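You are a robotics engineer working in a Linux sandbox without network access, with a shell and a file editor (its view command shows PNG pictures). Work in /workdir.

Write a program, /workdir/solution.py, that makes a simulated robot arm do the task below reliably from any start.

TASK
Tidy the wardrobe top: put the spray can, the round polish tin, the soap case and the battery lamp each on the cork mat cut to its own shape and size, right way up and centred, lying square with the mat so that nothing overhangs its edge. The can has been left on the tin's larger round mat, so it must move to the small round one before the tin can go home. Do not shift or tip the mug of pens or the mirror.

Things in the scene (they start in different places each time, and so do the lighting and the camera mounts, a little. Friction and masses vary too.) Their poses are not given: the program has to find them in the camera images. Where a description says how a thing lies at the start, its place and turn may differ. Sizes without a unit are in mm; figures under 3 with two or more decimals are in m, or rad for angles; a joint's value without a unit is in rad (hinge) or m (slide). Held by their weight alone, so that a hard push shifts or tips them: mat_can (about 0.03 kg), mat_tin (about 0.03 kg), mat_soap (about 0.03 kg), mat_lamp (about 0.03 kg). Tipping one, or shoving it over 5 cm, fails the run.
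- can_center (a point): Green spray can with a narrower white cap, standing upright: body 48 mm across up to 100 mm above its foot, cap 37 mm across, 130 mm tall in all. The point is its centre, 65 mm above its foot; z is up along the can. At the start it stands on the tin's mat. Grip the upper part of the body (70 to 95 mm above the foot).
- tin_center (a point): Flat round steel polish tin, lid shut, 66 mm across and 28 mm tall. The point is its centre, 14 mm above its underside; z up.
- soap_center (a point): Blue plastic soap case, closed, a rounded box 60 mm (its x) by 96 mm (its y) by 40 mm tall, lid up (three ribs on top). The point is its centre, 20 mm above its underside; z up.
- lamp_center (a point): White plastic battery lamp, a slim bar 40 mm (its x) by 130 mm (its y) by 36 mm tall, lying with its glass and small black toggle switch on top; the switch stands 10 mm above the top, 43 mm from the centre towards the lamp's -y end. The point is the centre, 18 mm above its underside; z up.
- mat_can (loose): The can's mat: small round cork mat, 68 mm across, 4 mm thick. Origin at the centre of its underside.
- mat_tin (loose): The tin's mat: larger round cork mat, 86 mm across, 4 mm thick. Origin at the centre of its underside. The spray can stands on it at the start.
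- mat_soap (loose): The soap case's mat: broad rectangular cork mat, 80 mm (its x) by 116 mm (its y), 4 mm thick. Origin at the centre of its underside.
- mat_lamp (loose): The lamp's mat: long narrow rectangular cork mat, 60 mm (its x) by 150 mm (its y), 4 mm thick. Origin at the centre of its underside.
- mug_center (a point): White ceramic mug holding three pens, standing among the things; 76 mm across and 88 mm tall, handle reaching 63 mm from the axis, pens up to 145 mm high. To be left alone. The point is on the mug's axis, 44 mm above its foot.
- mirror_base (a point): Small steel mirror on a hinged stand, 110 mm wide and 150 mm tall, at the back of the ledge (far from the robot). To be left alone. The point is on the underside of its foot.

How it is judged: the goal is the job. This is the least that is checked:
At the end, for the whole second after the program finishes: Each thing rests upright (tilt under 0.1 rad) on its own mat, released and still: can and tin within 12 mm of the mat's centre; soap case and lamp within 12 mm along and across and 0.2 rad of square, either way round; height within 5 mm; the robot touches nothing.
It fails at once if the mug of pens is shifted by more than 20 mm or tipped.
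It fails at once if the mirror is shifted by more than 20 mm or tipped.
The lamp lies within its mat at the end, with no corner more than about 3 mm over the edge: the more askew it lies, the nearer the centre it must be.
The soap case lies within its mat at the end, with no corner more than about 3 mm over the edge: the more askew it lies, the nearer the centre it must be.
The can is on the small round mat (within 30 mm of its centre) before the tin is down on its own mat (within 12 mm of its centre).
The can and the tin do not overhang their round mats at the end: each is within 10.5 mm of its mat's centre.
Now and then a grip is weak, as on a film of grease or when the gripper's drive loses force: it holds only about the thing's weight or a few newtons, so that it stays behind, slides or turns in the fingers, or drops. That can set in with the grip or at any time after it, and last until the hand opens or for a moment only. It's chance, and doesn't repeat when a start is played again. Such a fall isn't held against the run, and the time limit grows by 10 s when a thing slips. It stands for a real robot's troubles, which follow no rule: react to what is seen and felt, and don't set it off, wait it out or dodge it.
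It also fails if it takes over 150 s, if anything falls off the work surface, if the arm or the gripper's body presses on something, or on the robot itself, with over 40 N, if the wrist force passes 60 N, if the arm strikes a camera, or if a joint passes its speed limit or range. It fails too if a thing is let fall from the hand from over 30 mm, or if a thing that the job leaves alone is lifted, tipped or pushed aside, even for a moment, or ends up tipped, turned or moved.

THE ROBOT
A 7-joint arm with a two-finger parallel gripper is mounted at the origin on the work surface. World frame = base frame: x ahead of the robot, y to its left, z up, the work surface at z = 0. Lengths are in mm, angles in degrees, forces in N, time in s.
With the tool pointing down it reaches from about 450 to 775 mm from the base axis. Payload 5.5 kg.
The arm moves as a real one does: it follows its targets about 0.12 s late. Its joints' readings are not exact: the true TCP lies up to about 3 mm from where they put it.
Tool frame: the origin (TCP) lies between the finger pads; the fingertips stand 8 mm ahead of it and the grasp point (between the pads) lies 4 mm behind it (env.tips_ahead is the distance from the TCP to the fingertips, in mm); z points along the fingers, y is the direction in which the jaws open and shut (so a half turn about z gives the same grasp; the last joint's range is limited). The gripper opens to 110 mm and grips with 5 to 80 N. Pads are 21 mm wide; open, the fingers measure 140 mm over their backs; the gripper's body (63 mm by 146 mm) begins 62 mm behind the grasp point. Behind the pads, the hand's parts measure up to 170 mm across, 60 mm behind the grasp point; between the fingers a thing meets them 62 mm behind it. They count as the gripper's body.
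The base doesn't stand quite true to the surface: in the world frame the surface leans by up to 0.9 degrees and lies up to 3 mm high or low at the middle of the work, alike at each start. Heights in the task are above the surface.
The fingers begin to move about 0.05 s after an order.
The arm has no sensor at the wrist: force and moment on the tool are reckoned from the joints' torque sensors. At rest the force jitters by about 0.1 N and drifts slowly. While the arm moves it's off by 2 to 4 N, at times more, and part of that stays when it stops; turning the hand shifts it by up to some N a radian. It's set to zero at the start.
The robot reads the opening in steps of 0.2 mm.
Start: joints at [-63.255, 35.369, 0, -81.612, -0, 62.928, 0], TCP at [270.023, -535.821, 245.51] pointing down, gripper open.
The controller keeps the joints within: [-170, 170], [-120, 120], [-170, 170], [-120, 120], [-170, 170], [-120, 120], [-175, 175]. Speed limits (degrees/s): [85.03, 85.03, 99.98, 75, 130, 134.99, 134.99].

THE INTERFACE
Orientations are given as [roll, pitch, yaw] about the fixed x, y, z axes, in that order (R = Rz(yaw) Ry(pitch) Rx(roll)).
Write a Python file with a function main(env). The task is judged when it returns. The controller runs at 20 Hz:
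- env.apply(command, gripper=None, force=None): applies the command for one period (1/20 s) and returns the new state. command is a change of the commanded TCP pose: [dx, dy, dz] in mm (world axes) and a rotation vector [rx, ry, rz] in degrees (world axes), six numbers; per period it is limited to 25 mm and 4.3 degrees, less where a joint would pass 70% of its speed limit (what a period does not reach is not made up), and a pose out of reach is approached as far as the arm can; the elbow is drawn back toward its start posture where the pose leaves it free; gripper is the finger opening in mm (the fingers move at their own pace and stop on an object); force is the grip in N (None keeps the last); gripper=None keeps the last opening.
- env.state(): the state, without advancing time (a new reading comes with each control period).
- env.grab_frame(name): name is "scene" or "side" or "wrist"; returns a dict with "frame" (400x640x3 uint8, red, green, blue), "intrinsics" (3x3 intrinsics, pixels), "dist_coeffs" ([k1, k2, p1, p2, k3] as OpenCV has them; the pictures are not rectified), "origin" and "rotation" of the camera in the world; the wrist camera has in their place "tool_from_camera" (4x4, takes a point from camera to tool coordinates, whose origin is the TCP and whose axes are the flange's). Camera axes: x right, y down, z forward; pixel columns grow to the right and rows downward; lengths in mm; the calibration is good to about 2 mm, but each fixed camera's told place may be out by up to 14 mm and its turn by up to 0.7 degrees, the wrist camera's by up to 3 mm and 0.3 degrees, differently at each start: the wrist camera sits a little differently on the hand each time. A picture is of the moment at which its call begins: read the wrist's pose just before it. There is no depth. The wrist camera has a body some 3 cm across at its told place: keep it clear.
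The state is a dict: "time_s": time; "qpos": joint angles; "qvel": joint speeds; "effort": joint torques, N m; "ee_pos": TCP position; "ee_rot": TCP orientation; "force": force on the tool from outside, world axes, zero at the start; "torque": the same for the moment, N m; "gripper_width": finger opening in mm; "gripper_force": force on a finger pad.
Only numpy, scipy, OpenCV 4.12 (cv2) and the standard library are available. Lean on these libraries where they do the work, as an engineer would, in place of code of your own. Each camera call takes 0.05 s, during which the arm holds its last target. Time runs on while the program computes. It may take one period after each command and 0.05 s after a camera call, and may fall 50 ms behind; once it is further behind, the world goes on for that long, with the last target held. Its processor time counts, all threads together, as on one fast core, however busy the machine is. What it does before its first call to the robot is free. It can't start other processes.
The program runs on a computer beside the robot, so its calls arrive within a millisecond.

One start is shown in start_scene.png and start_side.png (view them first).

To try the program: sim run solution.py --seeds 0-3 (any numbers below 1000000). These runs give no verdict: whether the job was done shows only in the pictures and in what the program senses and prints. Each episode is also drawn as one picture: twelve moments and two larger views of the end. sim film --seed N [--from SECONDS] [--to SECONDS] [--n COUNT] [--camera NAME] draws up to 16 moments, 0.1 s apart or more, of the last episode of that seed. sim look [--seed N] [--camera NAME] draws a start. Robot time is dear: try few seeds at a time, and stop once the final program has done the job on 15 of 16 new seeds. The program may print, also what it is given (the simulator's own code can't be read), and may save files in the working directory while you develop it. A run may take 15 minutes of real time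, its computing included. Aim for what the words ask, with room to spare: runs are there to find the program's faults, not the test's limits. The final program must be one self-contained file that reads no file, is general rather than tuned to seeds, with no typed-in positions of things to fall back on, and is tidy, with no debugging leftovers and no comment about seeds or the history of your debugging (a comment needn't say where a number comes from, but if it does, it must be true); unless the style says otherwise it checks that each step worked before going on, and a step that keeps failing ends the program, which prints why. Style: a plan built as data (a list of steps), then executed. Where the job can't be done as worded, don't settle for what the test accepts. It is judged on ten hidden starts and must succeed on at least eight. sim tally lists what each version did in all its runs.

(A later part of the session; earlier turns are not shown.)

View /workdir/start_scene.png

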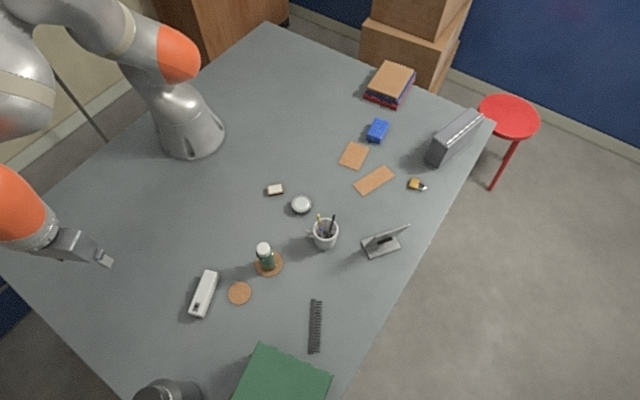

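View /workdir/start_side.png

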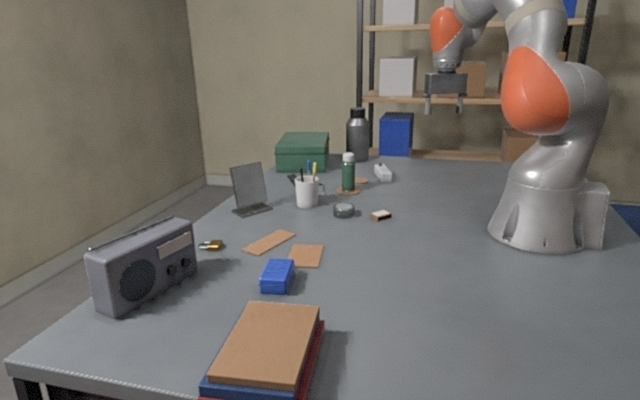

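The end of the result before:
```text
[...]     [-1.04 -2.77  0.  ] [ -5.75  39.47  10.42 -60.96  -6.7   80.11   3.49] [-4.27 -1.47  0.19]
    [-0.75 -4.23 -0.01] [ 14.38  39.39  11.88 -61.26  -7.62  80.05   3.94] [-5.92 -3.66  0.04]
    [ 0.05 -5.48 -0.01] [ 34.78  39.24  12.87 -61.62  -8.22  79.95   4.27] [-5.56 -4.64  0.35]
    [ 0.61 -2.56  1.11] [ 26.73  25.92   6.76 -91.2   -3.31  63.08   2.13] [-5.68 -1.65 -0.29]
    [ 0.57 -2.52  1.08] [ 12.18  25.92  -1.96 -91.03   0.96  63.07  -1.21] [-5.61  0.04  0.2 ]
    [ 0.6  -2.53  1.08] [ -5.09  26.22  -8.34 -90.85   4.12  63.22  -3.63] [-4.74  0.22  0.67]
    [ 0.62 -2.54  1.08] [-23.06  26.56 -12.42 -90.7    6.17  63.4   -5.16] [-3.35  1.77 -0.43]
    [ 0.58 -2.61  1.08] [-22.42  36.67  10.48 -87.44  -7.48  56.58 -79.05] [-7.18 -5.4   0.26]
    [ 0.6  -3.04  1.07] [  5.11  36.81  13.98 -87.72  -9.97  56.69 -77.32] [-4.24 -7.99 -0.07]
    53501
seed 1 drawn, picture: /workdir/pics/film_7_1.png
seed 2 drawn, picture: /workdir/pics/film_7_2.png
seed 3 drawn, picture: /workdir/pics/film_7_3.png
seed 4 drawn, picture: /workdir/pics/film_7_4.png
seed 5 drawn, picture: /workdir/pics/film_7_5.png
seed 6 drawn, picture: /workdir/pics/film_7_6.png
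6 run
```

```bash
cd /workdir; i=1; for k in 99117 65560 55607 81162 44880 53501; do [ -f data/p_$k.pkl ] && mv data/p_$k.pkl data/s$i.pkl; i=$((i+1)); done; ls data; python3 -c "
import cv2,numpy as np,pickle
for s in (1,3,6):
    rec,log=pickle.load(open(f'data/s{s}.pkl','rb'))
    im=[r[2]['frame'][...,::-1] for r in rec[1:]]
    cv2.imwrite(f'm{s}.png',np.vstack([np.hstack(im[i:i+3]) for i in (0,3,6,9)]))
    print(rec[2][2]['tool_from_camera'],rec[2][2]['intrinsics'],rec[2][2]['dist_coeffs'])
"
```

View /workdir/m1.png

View /workdir/m6.png

```text
s1.pkl
s2.pkl
s3.pkl
s4.pkl
s5.pkl
s6.pkl
[[-1.39830019e-05  9.53505709e-01  3.01374954e-01 -7.83966414e+01]
 [-9.99999339e-01  3.33230651e-04 -1.10068975e-03  1.01389264e+01]
 [-1.14994133e-03 -3.01374770e-01  9.53505074e-01 -1.30164580e+02]
 [ 0.00000000e+00  0.00000000e+00  0.00000000e+00  1.00000000e+00]] [[357.10989836   0.         319.53753327]
 [  0.         357.10989836 193.78830778]
 [  0.           0.           1.        ]] [-0.04739515  0.          0.          0.          0.        ]
[[-1.39830019e-05  9.53505709e-01  3.01374954e-01 -7.83959587e+01]
 [-9.99999339e-01  3.33230651e-04 -1.10068975e-03  1.01411617e+01]
 [-1.14994133e-03 -3.01374770e-01  9.53505074e-01 -1.30164218e+02]
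 [ 0.00000000e+00  0.00000000e+00  0.00000000e+00  1.00000000e+00]] [[357.10989836   0.         319.53753327]
 [  0.         357.10989836 193.78830778]
 [  0.           0.           1.        ]] [-0.04739515  0.          0.          0.          0.        ]
[[-1.39830019e-05  9.53505709e-01  3.01374954e-01 -7.83963507e+01]
 [-9.99999339e-01  3.33230651e-04 -1.10068975e-03  1.01394551e+01]
 [-1.14994133e-03 -3.01374770e-01  9.53505074e-01 -1.30164712e+02]
 [ 0.00000000e+00  0.00000000e+00  0.00000000e+00  1.00000000e+00]] [[357.10989836   0.         319.53753327]
 [  0.         357.10989836 193.78830778]
 [  0.           0.           1.        ]] [-0.04739515  0.          0.          0.          0.        ]
```

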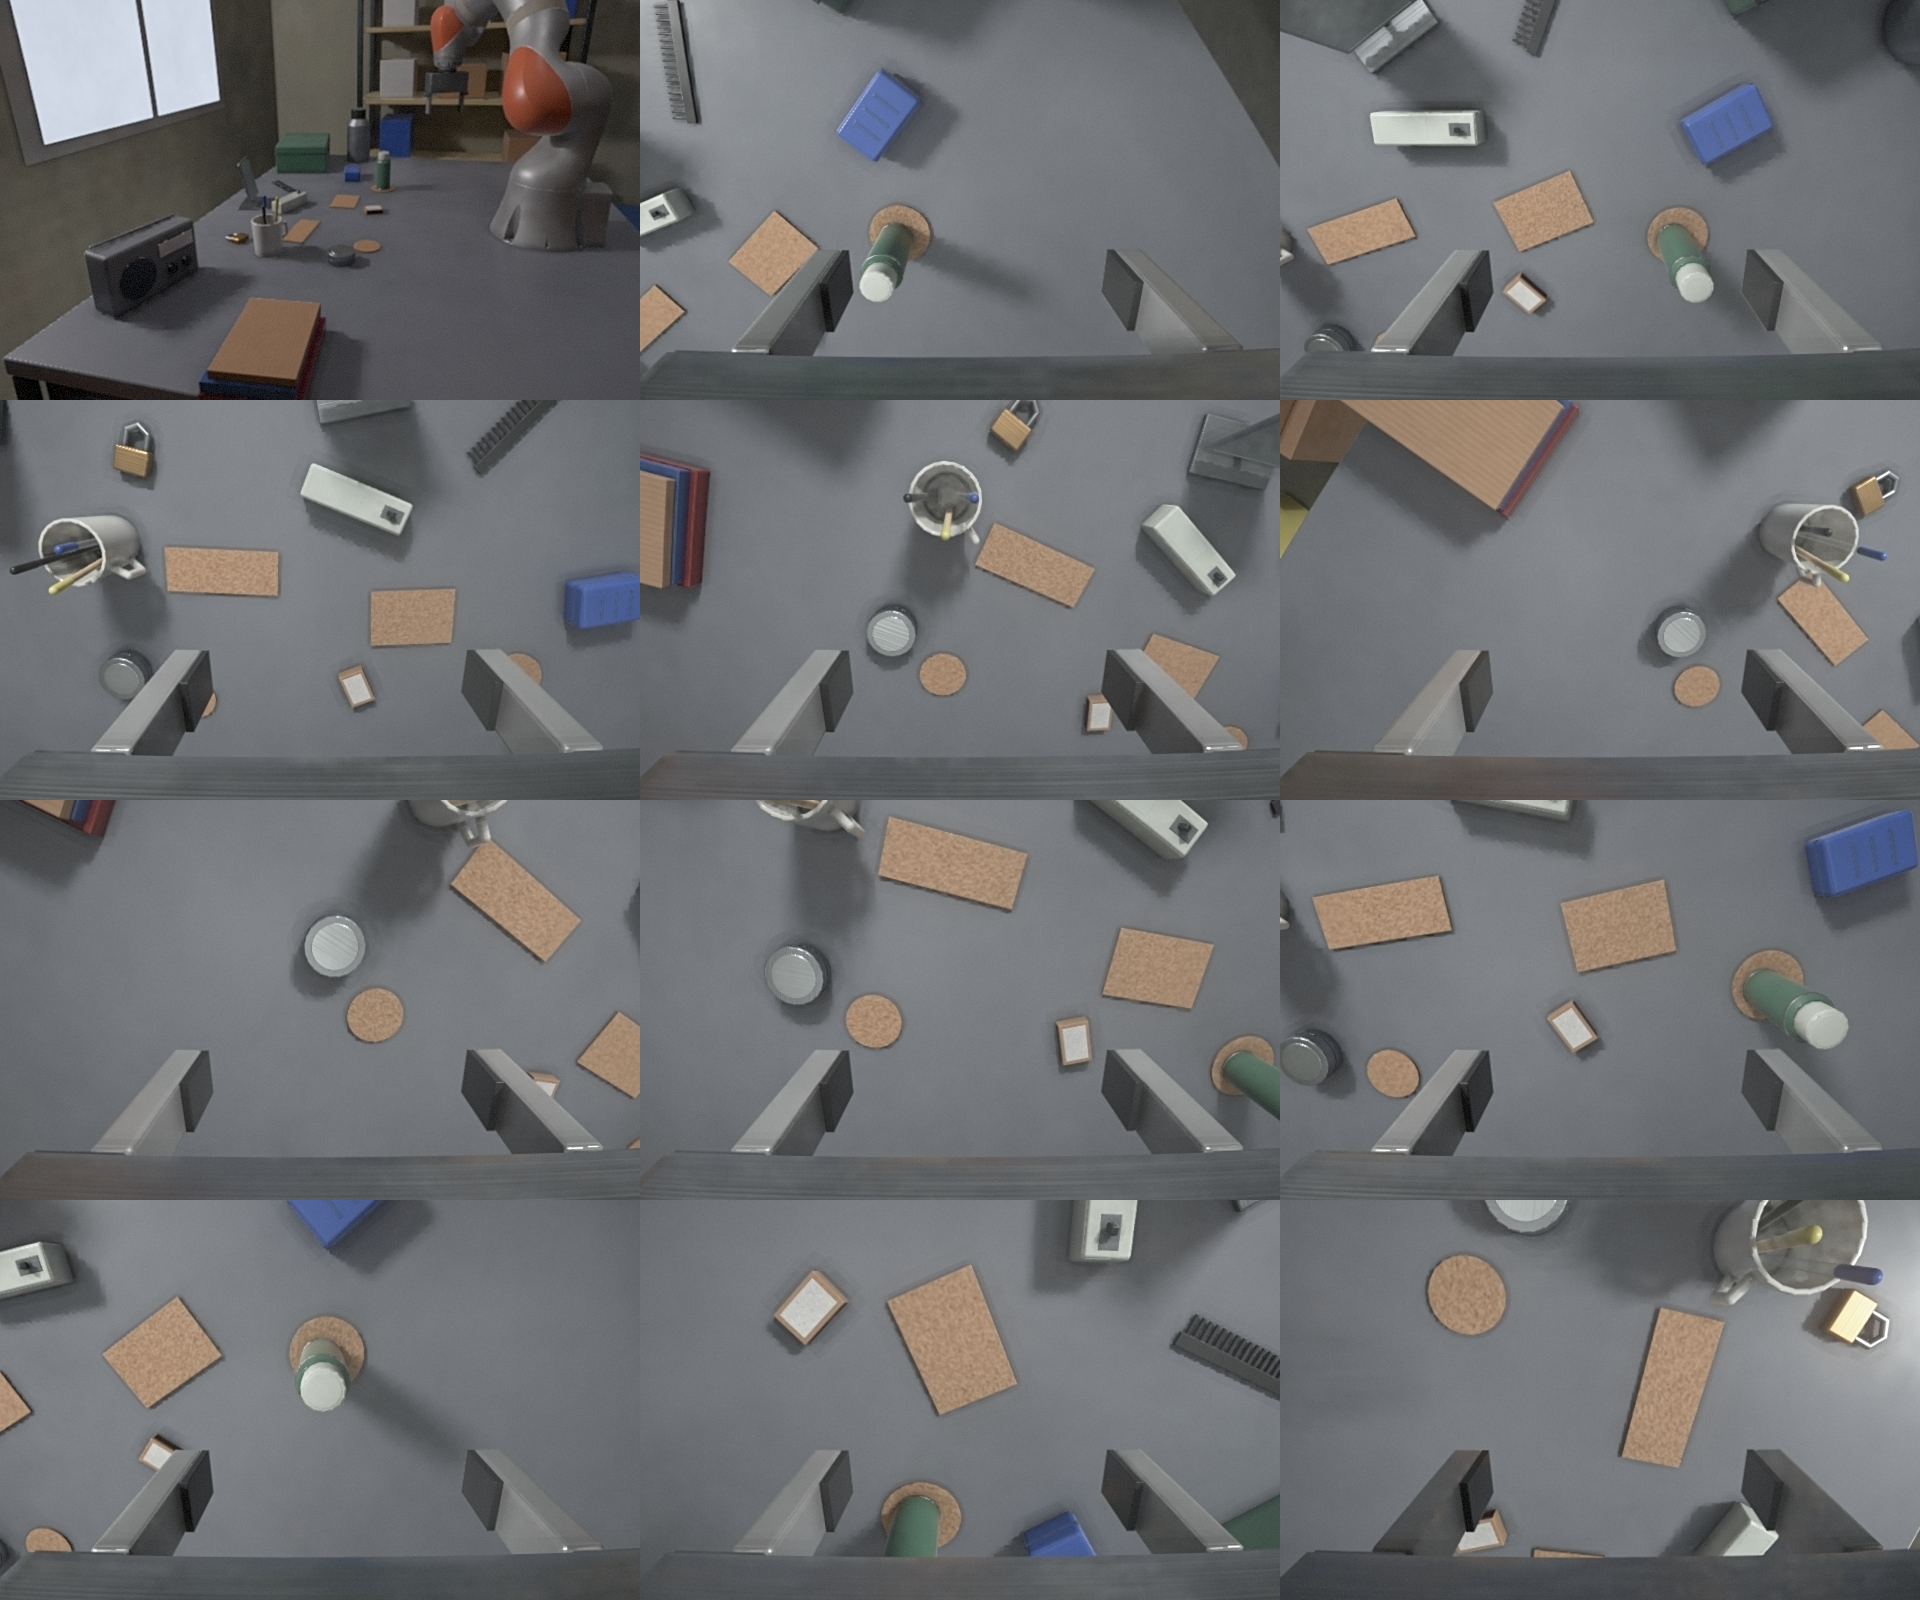

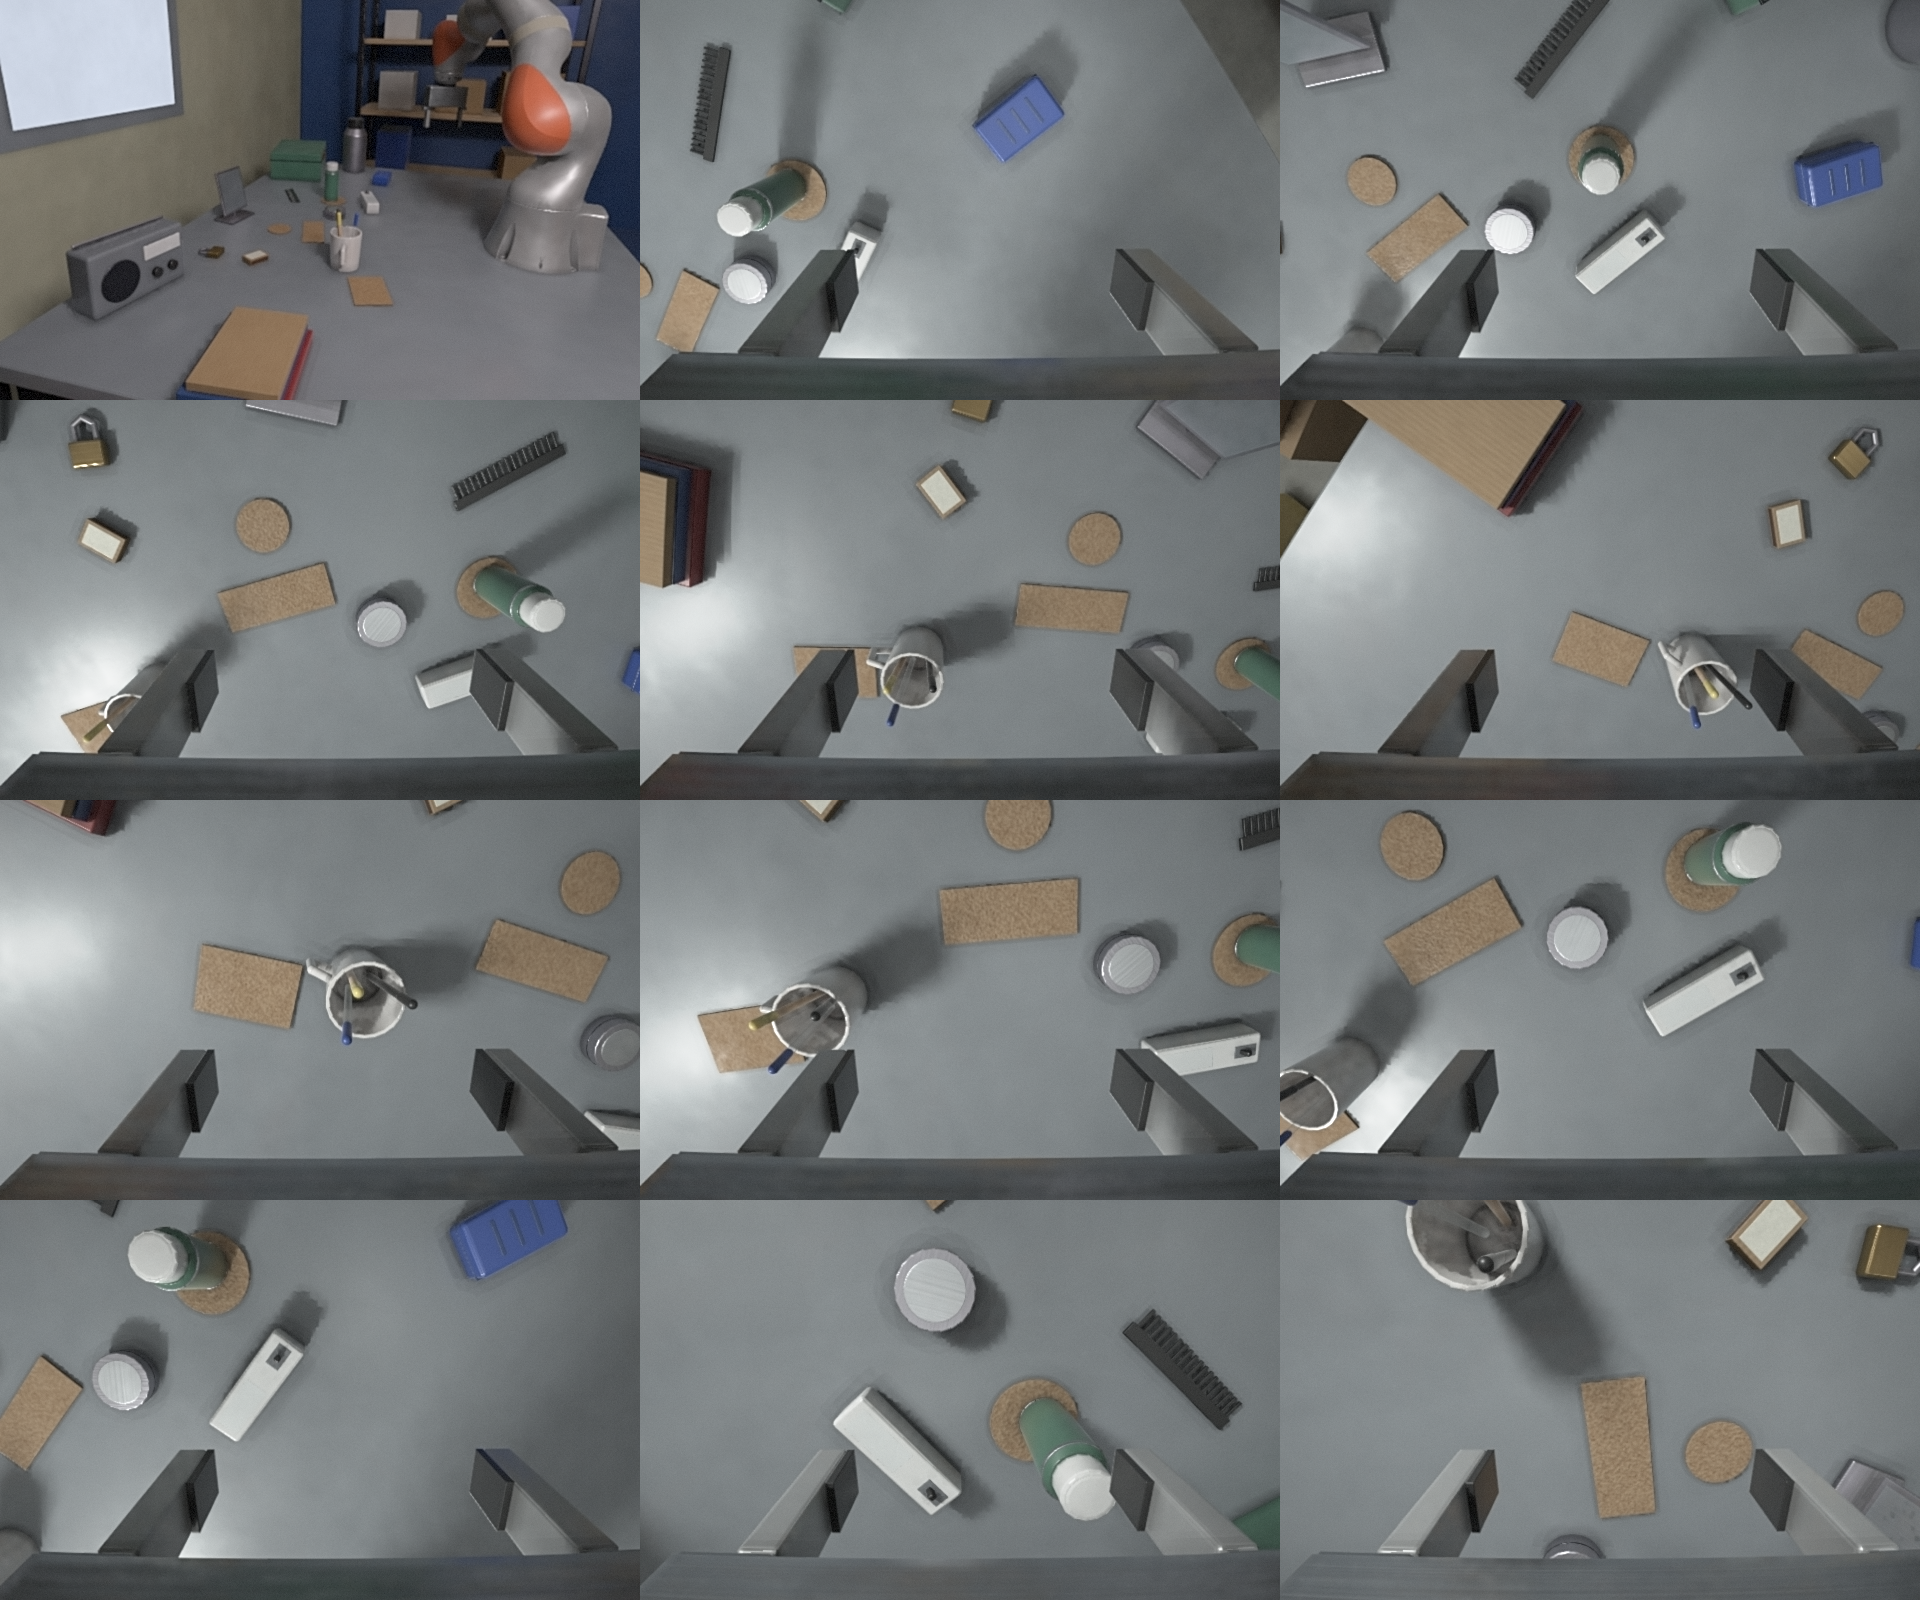

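```bash
cd /workdir; python3 -c "
import cv2,numpy as np,pickle
np.set_printoptions(precision=1,suppress=True,linewidth=200)
def c(s,i,x,y,r=80):
    rec,log=pickle.load(open(f'data/s{s}.pkl','rb'))
    return cv2.resize(cv2.getRectSubPix(rec[i][2]['frame'][...,::-1].copy(),(2*r,2*r),(x,y)),(480,480),interpolation=cv2.INTER_CUBIC)
im=[c(6,11,295,90),c(6,11,255,250),c(6,11,410,250),c(1,9,580,70),c(1,8,158,175,50),c(1,4,125,275,50),c(1,5,305,100,60),c(1,1,445,90,40),c(6,10,570,60),c(6,1,232,195,40),c(1,12,520,60),c(1,11,310,140)]
cv2.imwrite('m.png',np.vstack([np.hstack(im[i:i+4]) for i in (0,4,8)]))
rec,log=pickle.load(open('data/s1.pkl','rb'))
for p,s in log[:50]: print(round(s['time_s'],2),p,s['ee_pos']-p,s['qvel'],s['force'])
"
```

View /workdir/m.png

View /workdir/m3.png

```text
0.15 [ 271.4 -535.5  246.1] [-1.3 -0.3 -0.5] [ 0.2  0.2  0.1  0.5 -0.1  0.7  0.1] [-0.4 -0.  -0.2]
0.2 [ 275.3 -534.7  247.7] [-4.7 -1.  -1.9] [ 1.5  0.6  0.4  2.5 -0.5  2.8  0.3] [-1.2 -0.4 -1.3]
0.25 [ 281.5 -533.3  250.3] [-9.1 -2.  -3.8] [ 4.1  0.7  1.5  4.9 -1.1  4.7  0.7] [-2.9 -0.2 -1.5]
0.3 [ 289.7 -531.4  253.7] [-13.6  -3.1  -5.6] [ 7.2  0.9  2.9  7.9 -1.9  7.4  1.3] [-2.   1.3 -0.9]
0.35 [ 299.7 -528.9  257.9] [-17.7  -4.3  -7.4] [10.3  1.1  4.1 11.  -2.6 10.1  1.8] [-0.9  0.7 -1.3]
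0.4 [ 311.2 -525.7  262.8] [-21.4  -5.6  -8.9] [13.2  1.6  5.2 14.2 -3.3 12.7  2.2] [-1.6  0.5 -0.3]
0.45 [ 324.  -522.   268.1] [-24.5  -7.  -10.2] [15.8  2.   6.1 17.  -3.8 15.   2.5] [-1.1  0.7  0.1]
0.5 [ 337.8 -517.5  273.9] [-27.1  -8.4 -11.4] [18.1  2.5  6.8 19.6 -4.3 17.2  2.8] [-1.6 -0.1 -0.4]
0.55 [ 352.3 -512.5  280. ] [-29.1  -9.8 -12.3] [20.   3.   7.4 22.  -4.6 18.9  2.9] [-0.7 -0.3 -0.9]
0.6 [ 367.3 -506.8  286.3] [-30.6 -11.2 -12.9] [21.6  3.6  7.8 23.9 -4.9 20.4  3. ] [ 0.3  0.2 -1.7]
0.65 [ 382.4 -500.7  292.8] [-31.5 -12.4 -13.4] [22.9  4.2  8.1 25.5 -5.  21.5  3. ] [ 0.3  1.5 -0.4]
0.7 [ 397.5 -494.   299.2] [-31.8 -13.6 -13.6] [23.8  4.7  8.1 26.8 -5.  22.3  2.9] [-0.5 -0.6 -1.8]
0.75 [ 412.2 -487.1  305.5] [-31.5 -14.5 -13.6] [24.3  5.2  8.  27.7 -5.  22.7  2.8] [ 0.2  1.5 -1.5]
0.8 [ 426.3 -480.   311.6] [-30.8 -15.1 -13.3] [24.5  5.7  7.7 28.1 -4.8 22.6  2.6] [ 0.7  0.4 -0.5]
0.85 [ 439.6 -472.9  317.4] [-29.4 -15.4 -12.8] [24.2  6.   7.3 28.1 -4.6 22.3  2.3] [1.4 0.4 0.9]
0.9 [ 451.8 -465.9  322.7] [-27.6 -15.3 -12.1] [23.6  6.1  6.7 27.6 -4.3 21.7  2.1] [2.  2.2 1. ]
0.95 [ 462.8 -459.5  327.6] [-25.3 -14.7 -11.2] [22.5  6.1  6.  26.4 -3.8 20.5  1.8] [1.3 2.8 0.2]
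1.0 [ 472.2 -453.6  331.8] [-22.5 -13.7 -10.1] [20.9  6.   5.1 24.7 -3.4 18.9  1.4] [1.6 1.5 1.2]
1.05 [ 479.9 -448.7  335.2] [-19.3 -12.2  -8.7] [18.8  5.5  4.2 22.3 -2.8 16.9  1.1] [2.8 1.2 0.2]
1.1 [ 485.6 -444.9  337.8] [-15.6 -10.1  -7.1] [16.3  5.   3.2 19.4 -2.1 14.5  0.8] [ 3.4  2.  -0.2]
1.15 [ 489.2 -442.5  339.4] [-11.4  -7.6  -5.2] [13.3  4.   2.  15.5 -1.4 11.6  0.4] [ 3.2  3.2 -0.2]
1.2 [ 490.5 -441.6  340. ] [-6.8 -4.6 -3.2] [ 9.8  2.9  0.8 11.1 -0.5  8.2  0. ] [3.1 3.5 1.6]
1.25 [ 490.5 -441.6  340. ] [-3.1 -2.1 -1.5] [ 6.1  1.7 -0.5  6.5  0.3  4.8 -0.2] [3.3 3.1 1.2]
1.3 [ 490.5 -441.6  340. ] [-1.2 -0.8 -0.6] [ 3.3  0.8 -1.5  3.   0.8  2.2 -0.5] [2.2 2.8 1.5]
1.35 [ 490.5 -441.6  340. ] [-0.4 -0.3 -0.3] [ 2.   0.4 -1.9  1.2  1.1  1.  -0.7] [1.6 1.7 1.1]
1.4 [ 490.5 -441.6  340. ] [-0.2 -0.1 -0.1] [ 1.4  0.1 -2.   0.5  1.3  0.4 -0.7] [1.2 1.4 1.6]
1.45 [ 490.5 -441.6  340. ] [-0.1 -0.  -0. ] [ 1.2  0.  -2.   0.2  1.3  0.3 -0.7] [1.1 1.6 1.1]
1.5 [ 490.5 -441.6  340. ] [-0. -0. -0.] [ 1.1 -0.  -2.   0.1  1.3  0.1 -0.7] [1.  1.3 1.1]
1.6 [ 492.8 -439.   340. ] [-2.3 -2.6 -0. ] [ 1.3  0.  -1.1  0.   0.5  0.  -0.3] [0.2 0.4 1.2]
1.65 [ 499.3 -431.6  340. ] [-7.9 -9.  -0. ] [ 4.7  0.  -0.4  0.1 -0.1  0.   0. ] [-1.4 -1.2  1.2]
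1.7 [ 509.1 -420.   340. ] [-14.7 -17.2  -0. ] [11.1  0.1  1.5 -0.  -1.2 -0.   0.5] [-1.8 -2.5  0.2]
1.75 [ 521.2 -404.9  340. ] [-20.6 -25.3   0. ] [18.4  0.1  4.   0.  -2.7  0.1  1.5] [-2.3 -2.7 -0.4]
1.8 [ 534.8 -386.8  340. ] [-25.1 -32.5  -0. ] [25.1  0.2  6.2 -0.  -4.   0.1  2.2] [-1.7 -1.2 -0.8]
1.85 [ 548.9 -366.5  340. ] [-27.7 -38.5  -0. ] [30.6  0.3  8.   0.  -5.   0.1  2.8] [ 0.2 -0.7 -0.2]
1.9 [ 562.7 -344.8  340. ] [-28.7 -43.   -0. ] [34.5  0.3  9.2  0.  -5.8  0.2  3. ] [ 2.3 -1.  -0.3]
1.95 [ 575.8 -322.6  340. ] [-28.2 -45.9  -0. ] [36.6  0.4  9.8 -0.  -6.2  0.2  2.7] [ 2.   1.2 -0.2]
2.0 [ 587.4 -300.9  340. ] [-26.6 -47.1  -0. ] [37.6  0.3  9.9 -0.1 -6.3  0.2  2.6] [2.8 1.7 0.8]
2.05 [ 597.4 -280.6  340. ] [-24.  -46.2  -0. ] [37.5  0.3  9.6 -0.3 -5.9  0.1  2.9] [ 3.8  2.2 -0.8]
2.1 [ 605.4 -263.   340. ] [-20.5 -42.8  -0. ] [35.7  0.2  8.7 -0.3 -5.4  0.2  2.8] [ 3.6  4.2 -0.3]
2.15 [ 611.2 -249.   340. ] [-16.6 -37.   -0. ] [32.2  0.2  7.3 -0.2 -4.5  0.3  2.4] [ 3.7  6.1 -0.7]
2.2 [ 614.9 -239.8  340. ] [-12.2 -28.8  -0. ] [27.1  0.1  5.3 -0.2 -3.2  0.1  1.8] [ 4.9  5.9 -0.6]
2.25 [ 616.2 -236.5  340. ] [ -7.6 -18.3  -0. ] [20.3  0.   2.9 -0.1 -1.7  0.1  1. ] [ 5.2  9.6 -0. ]
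2.3 [ 616.2 -236.5  340. ] [-3.8 -9.  -0. ] [12.7 -0.1  0.1 -0.1 -0.  -0.   0.1] [ 3.4  8.4 -0.1]
2.35 [ 616.2 -236.5  340. ] [-1.9 -4.3 -0. ] [ 6.7 -0.1 -1.9 -0.   0.9 -0.  -0.4] [ 3.8  6.3 -0.9]
2.4 [ 616.2 -236.5  340. ] [-1.2 -2.3  0. ] [ 3.7 -0.2 -3.   0.   1.7  0.  -0.9] [ 2.8  5.4 -0.5]
2.45 [ 616.2 -236.5  340. ] [-0.9 -1.7 -0. ] [ 2.5 -0.2 -3.3  0.   2.  -0.1 -1.1] [ 2.3  4.9 -0.5]
2.5 [ 616.2 -236.5  340. ] [-0.8 -1.4 -0. ] [ 2.  -0.1 -3.3 -0.   2.1 -0.  -1.2] [ 1.7  4.4 -0.7]
2.55 [ 616.2 -236.5  340. ] [-0.8 -1.3  0. ] [ 1.9 -0.2 -3.3 -0.   2.1 -0.2 -1.1] [ 1.6  4.3 -0.6]
2.65 [ 617.4 -233.2  340. ] [-2.  -4.5  0. ] [ 1.7 -0.1 -1.9 -0.   1.  -0.  -0.6] [ 1.1  3.2 -0.5]
2.7 [ 620.8 -224.   340. ] [ -5.  -12.5  -0. ] [ 5.2 -0.1 -1.3 -0.1  0.5 -0.1 -0.3] [ 0.1  1.2 -0.6]
```

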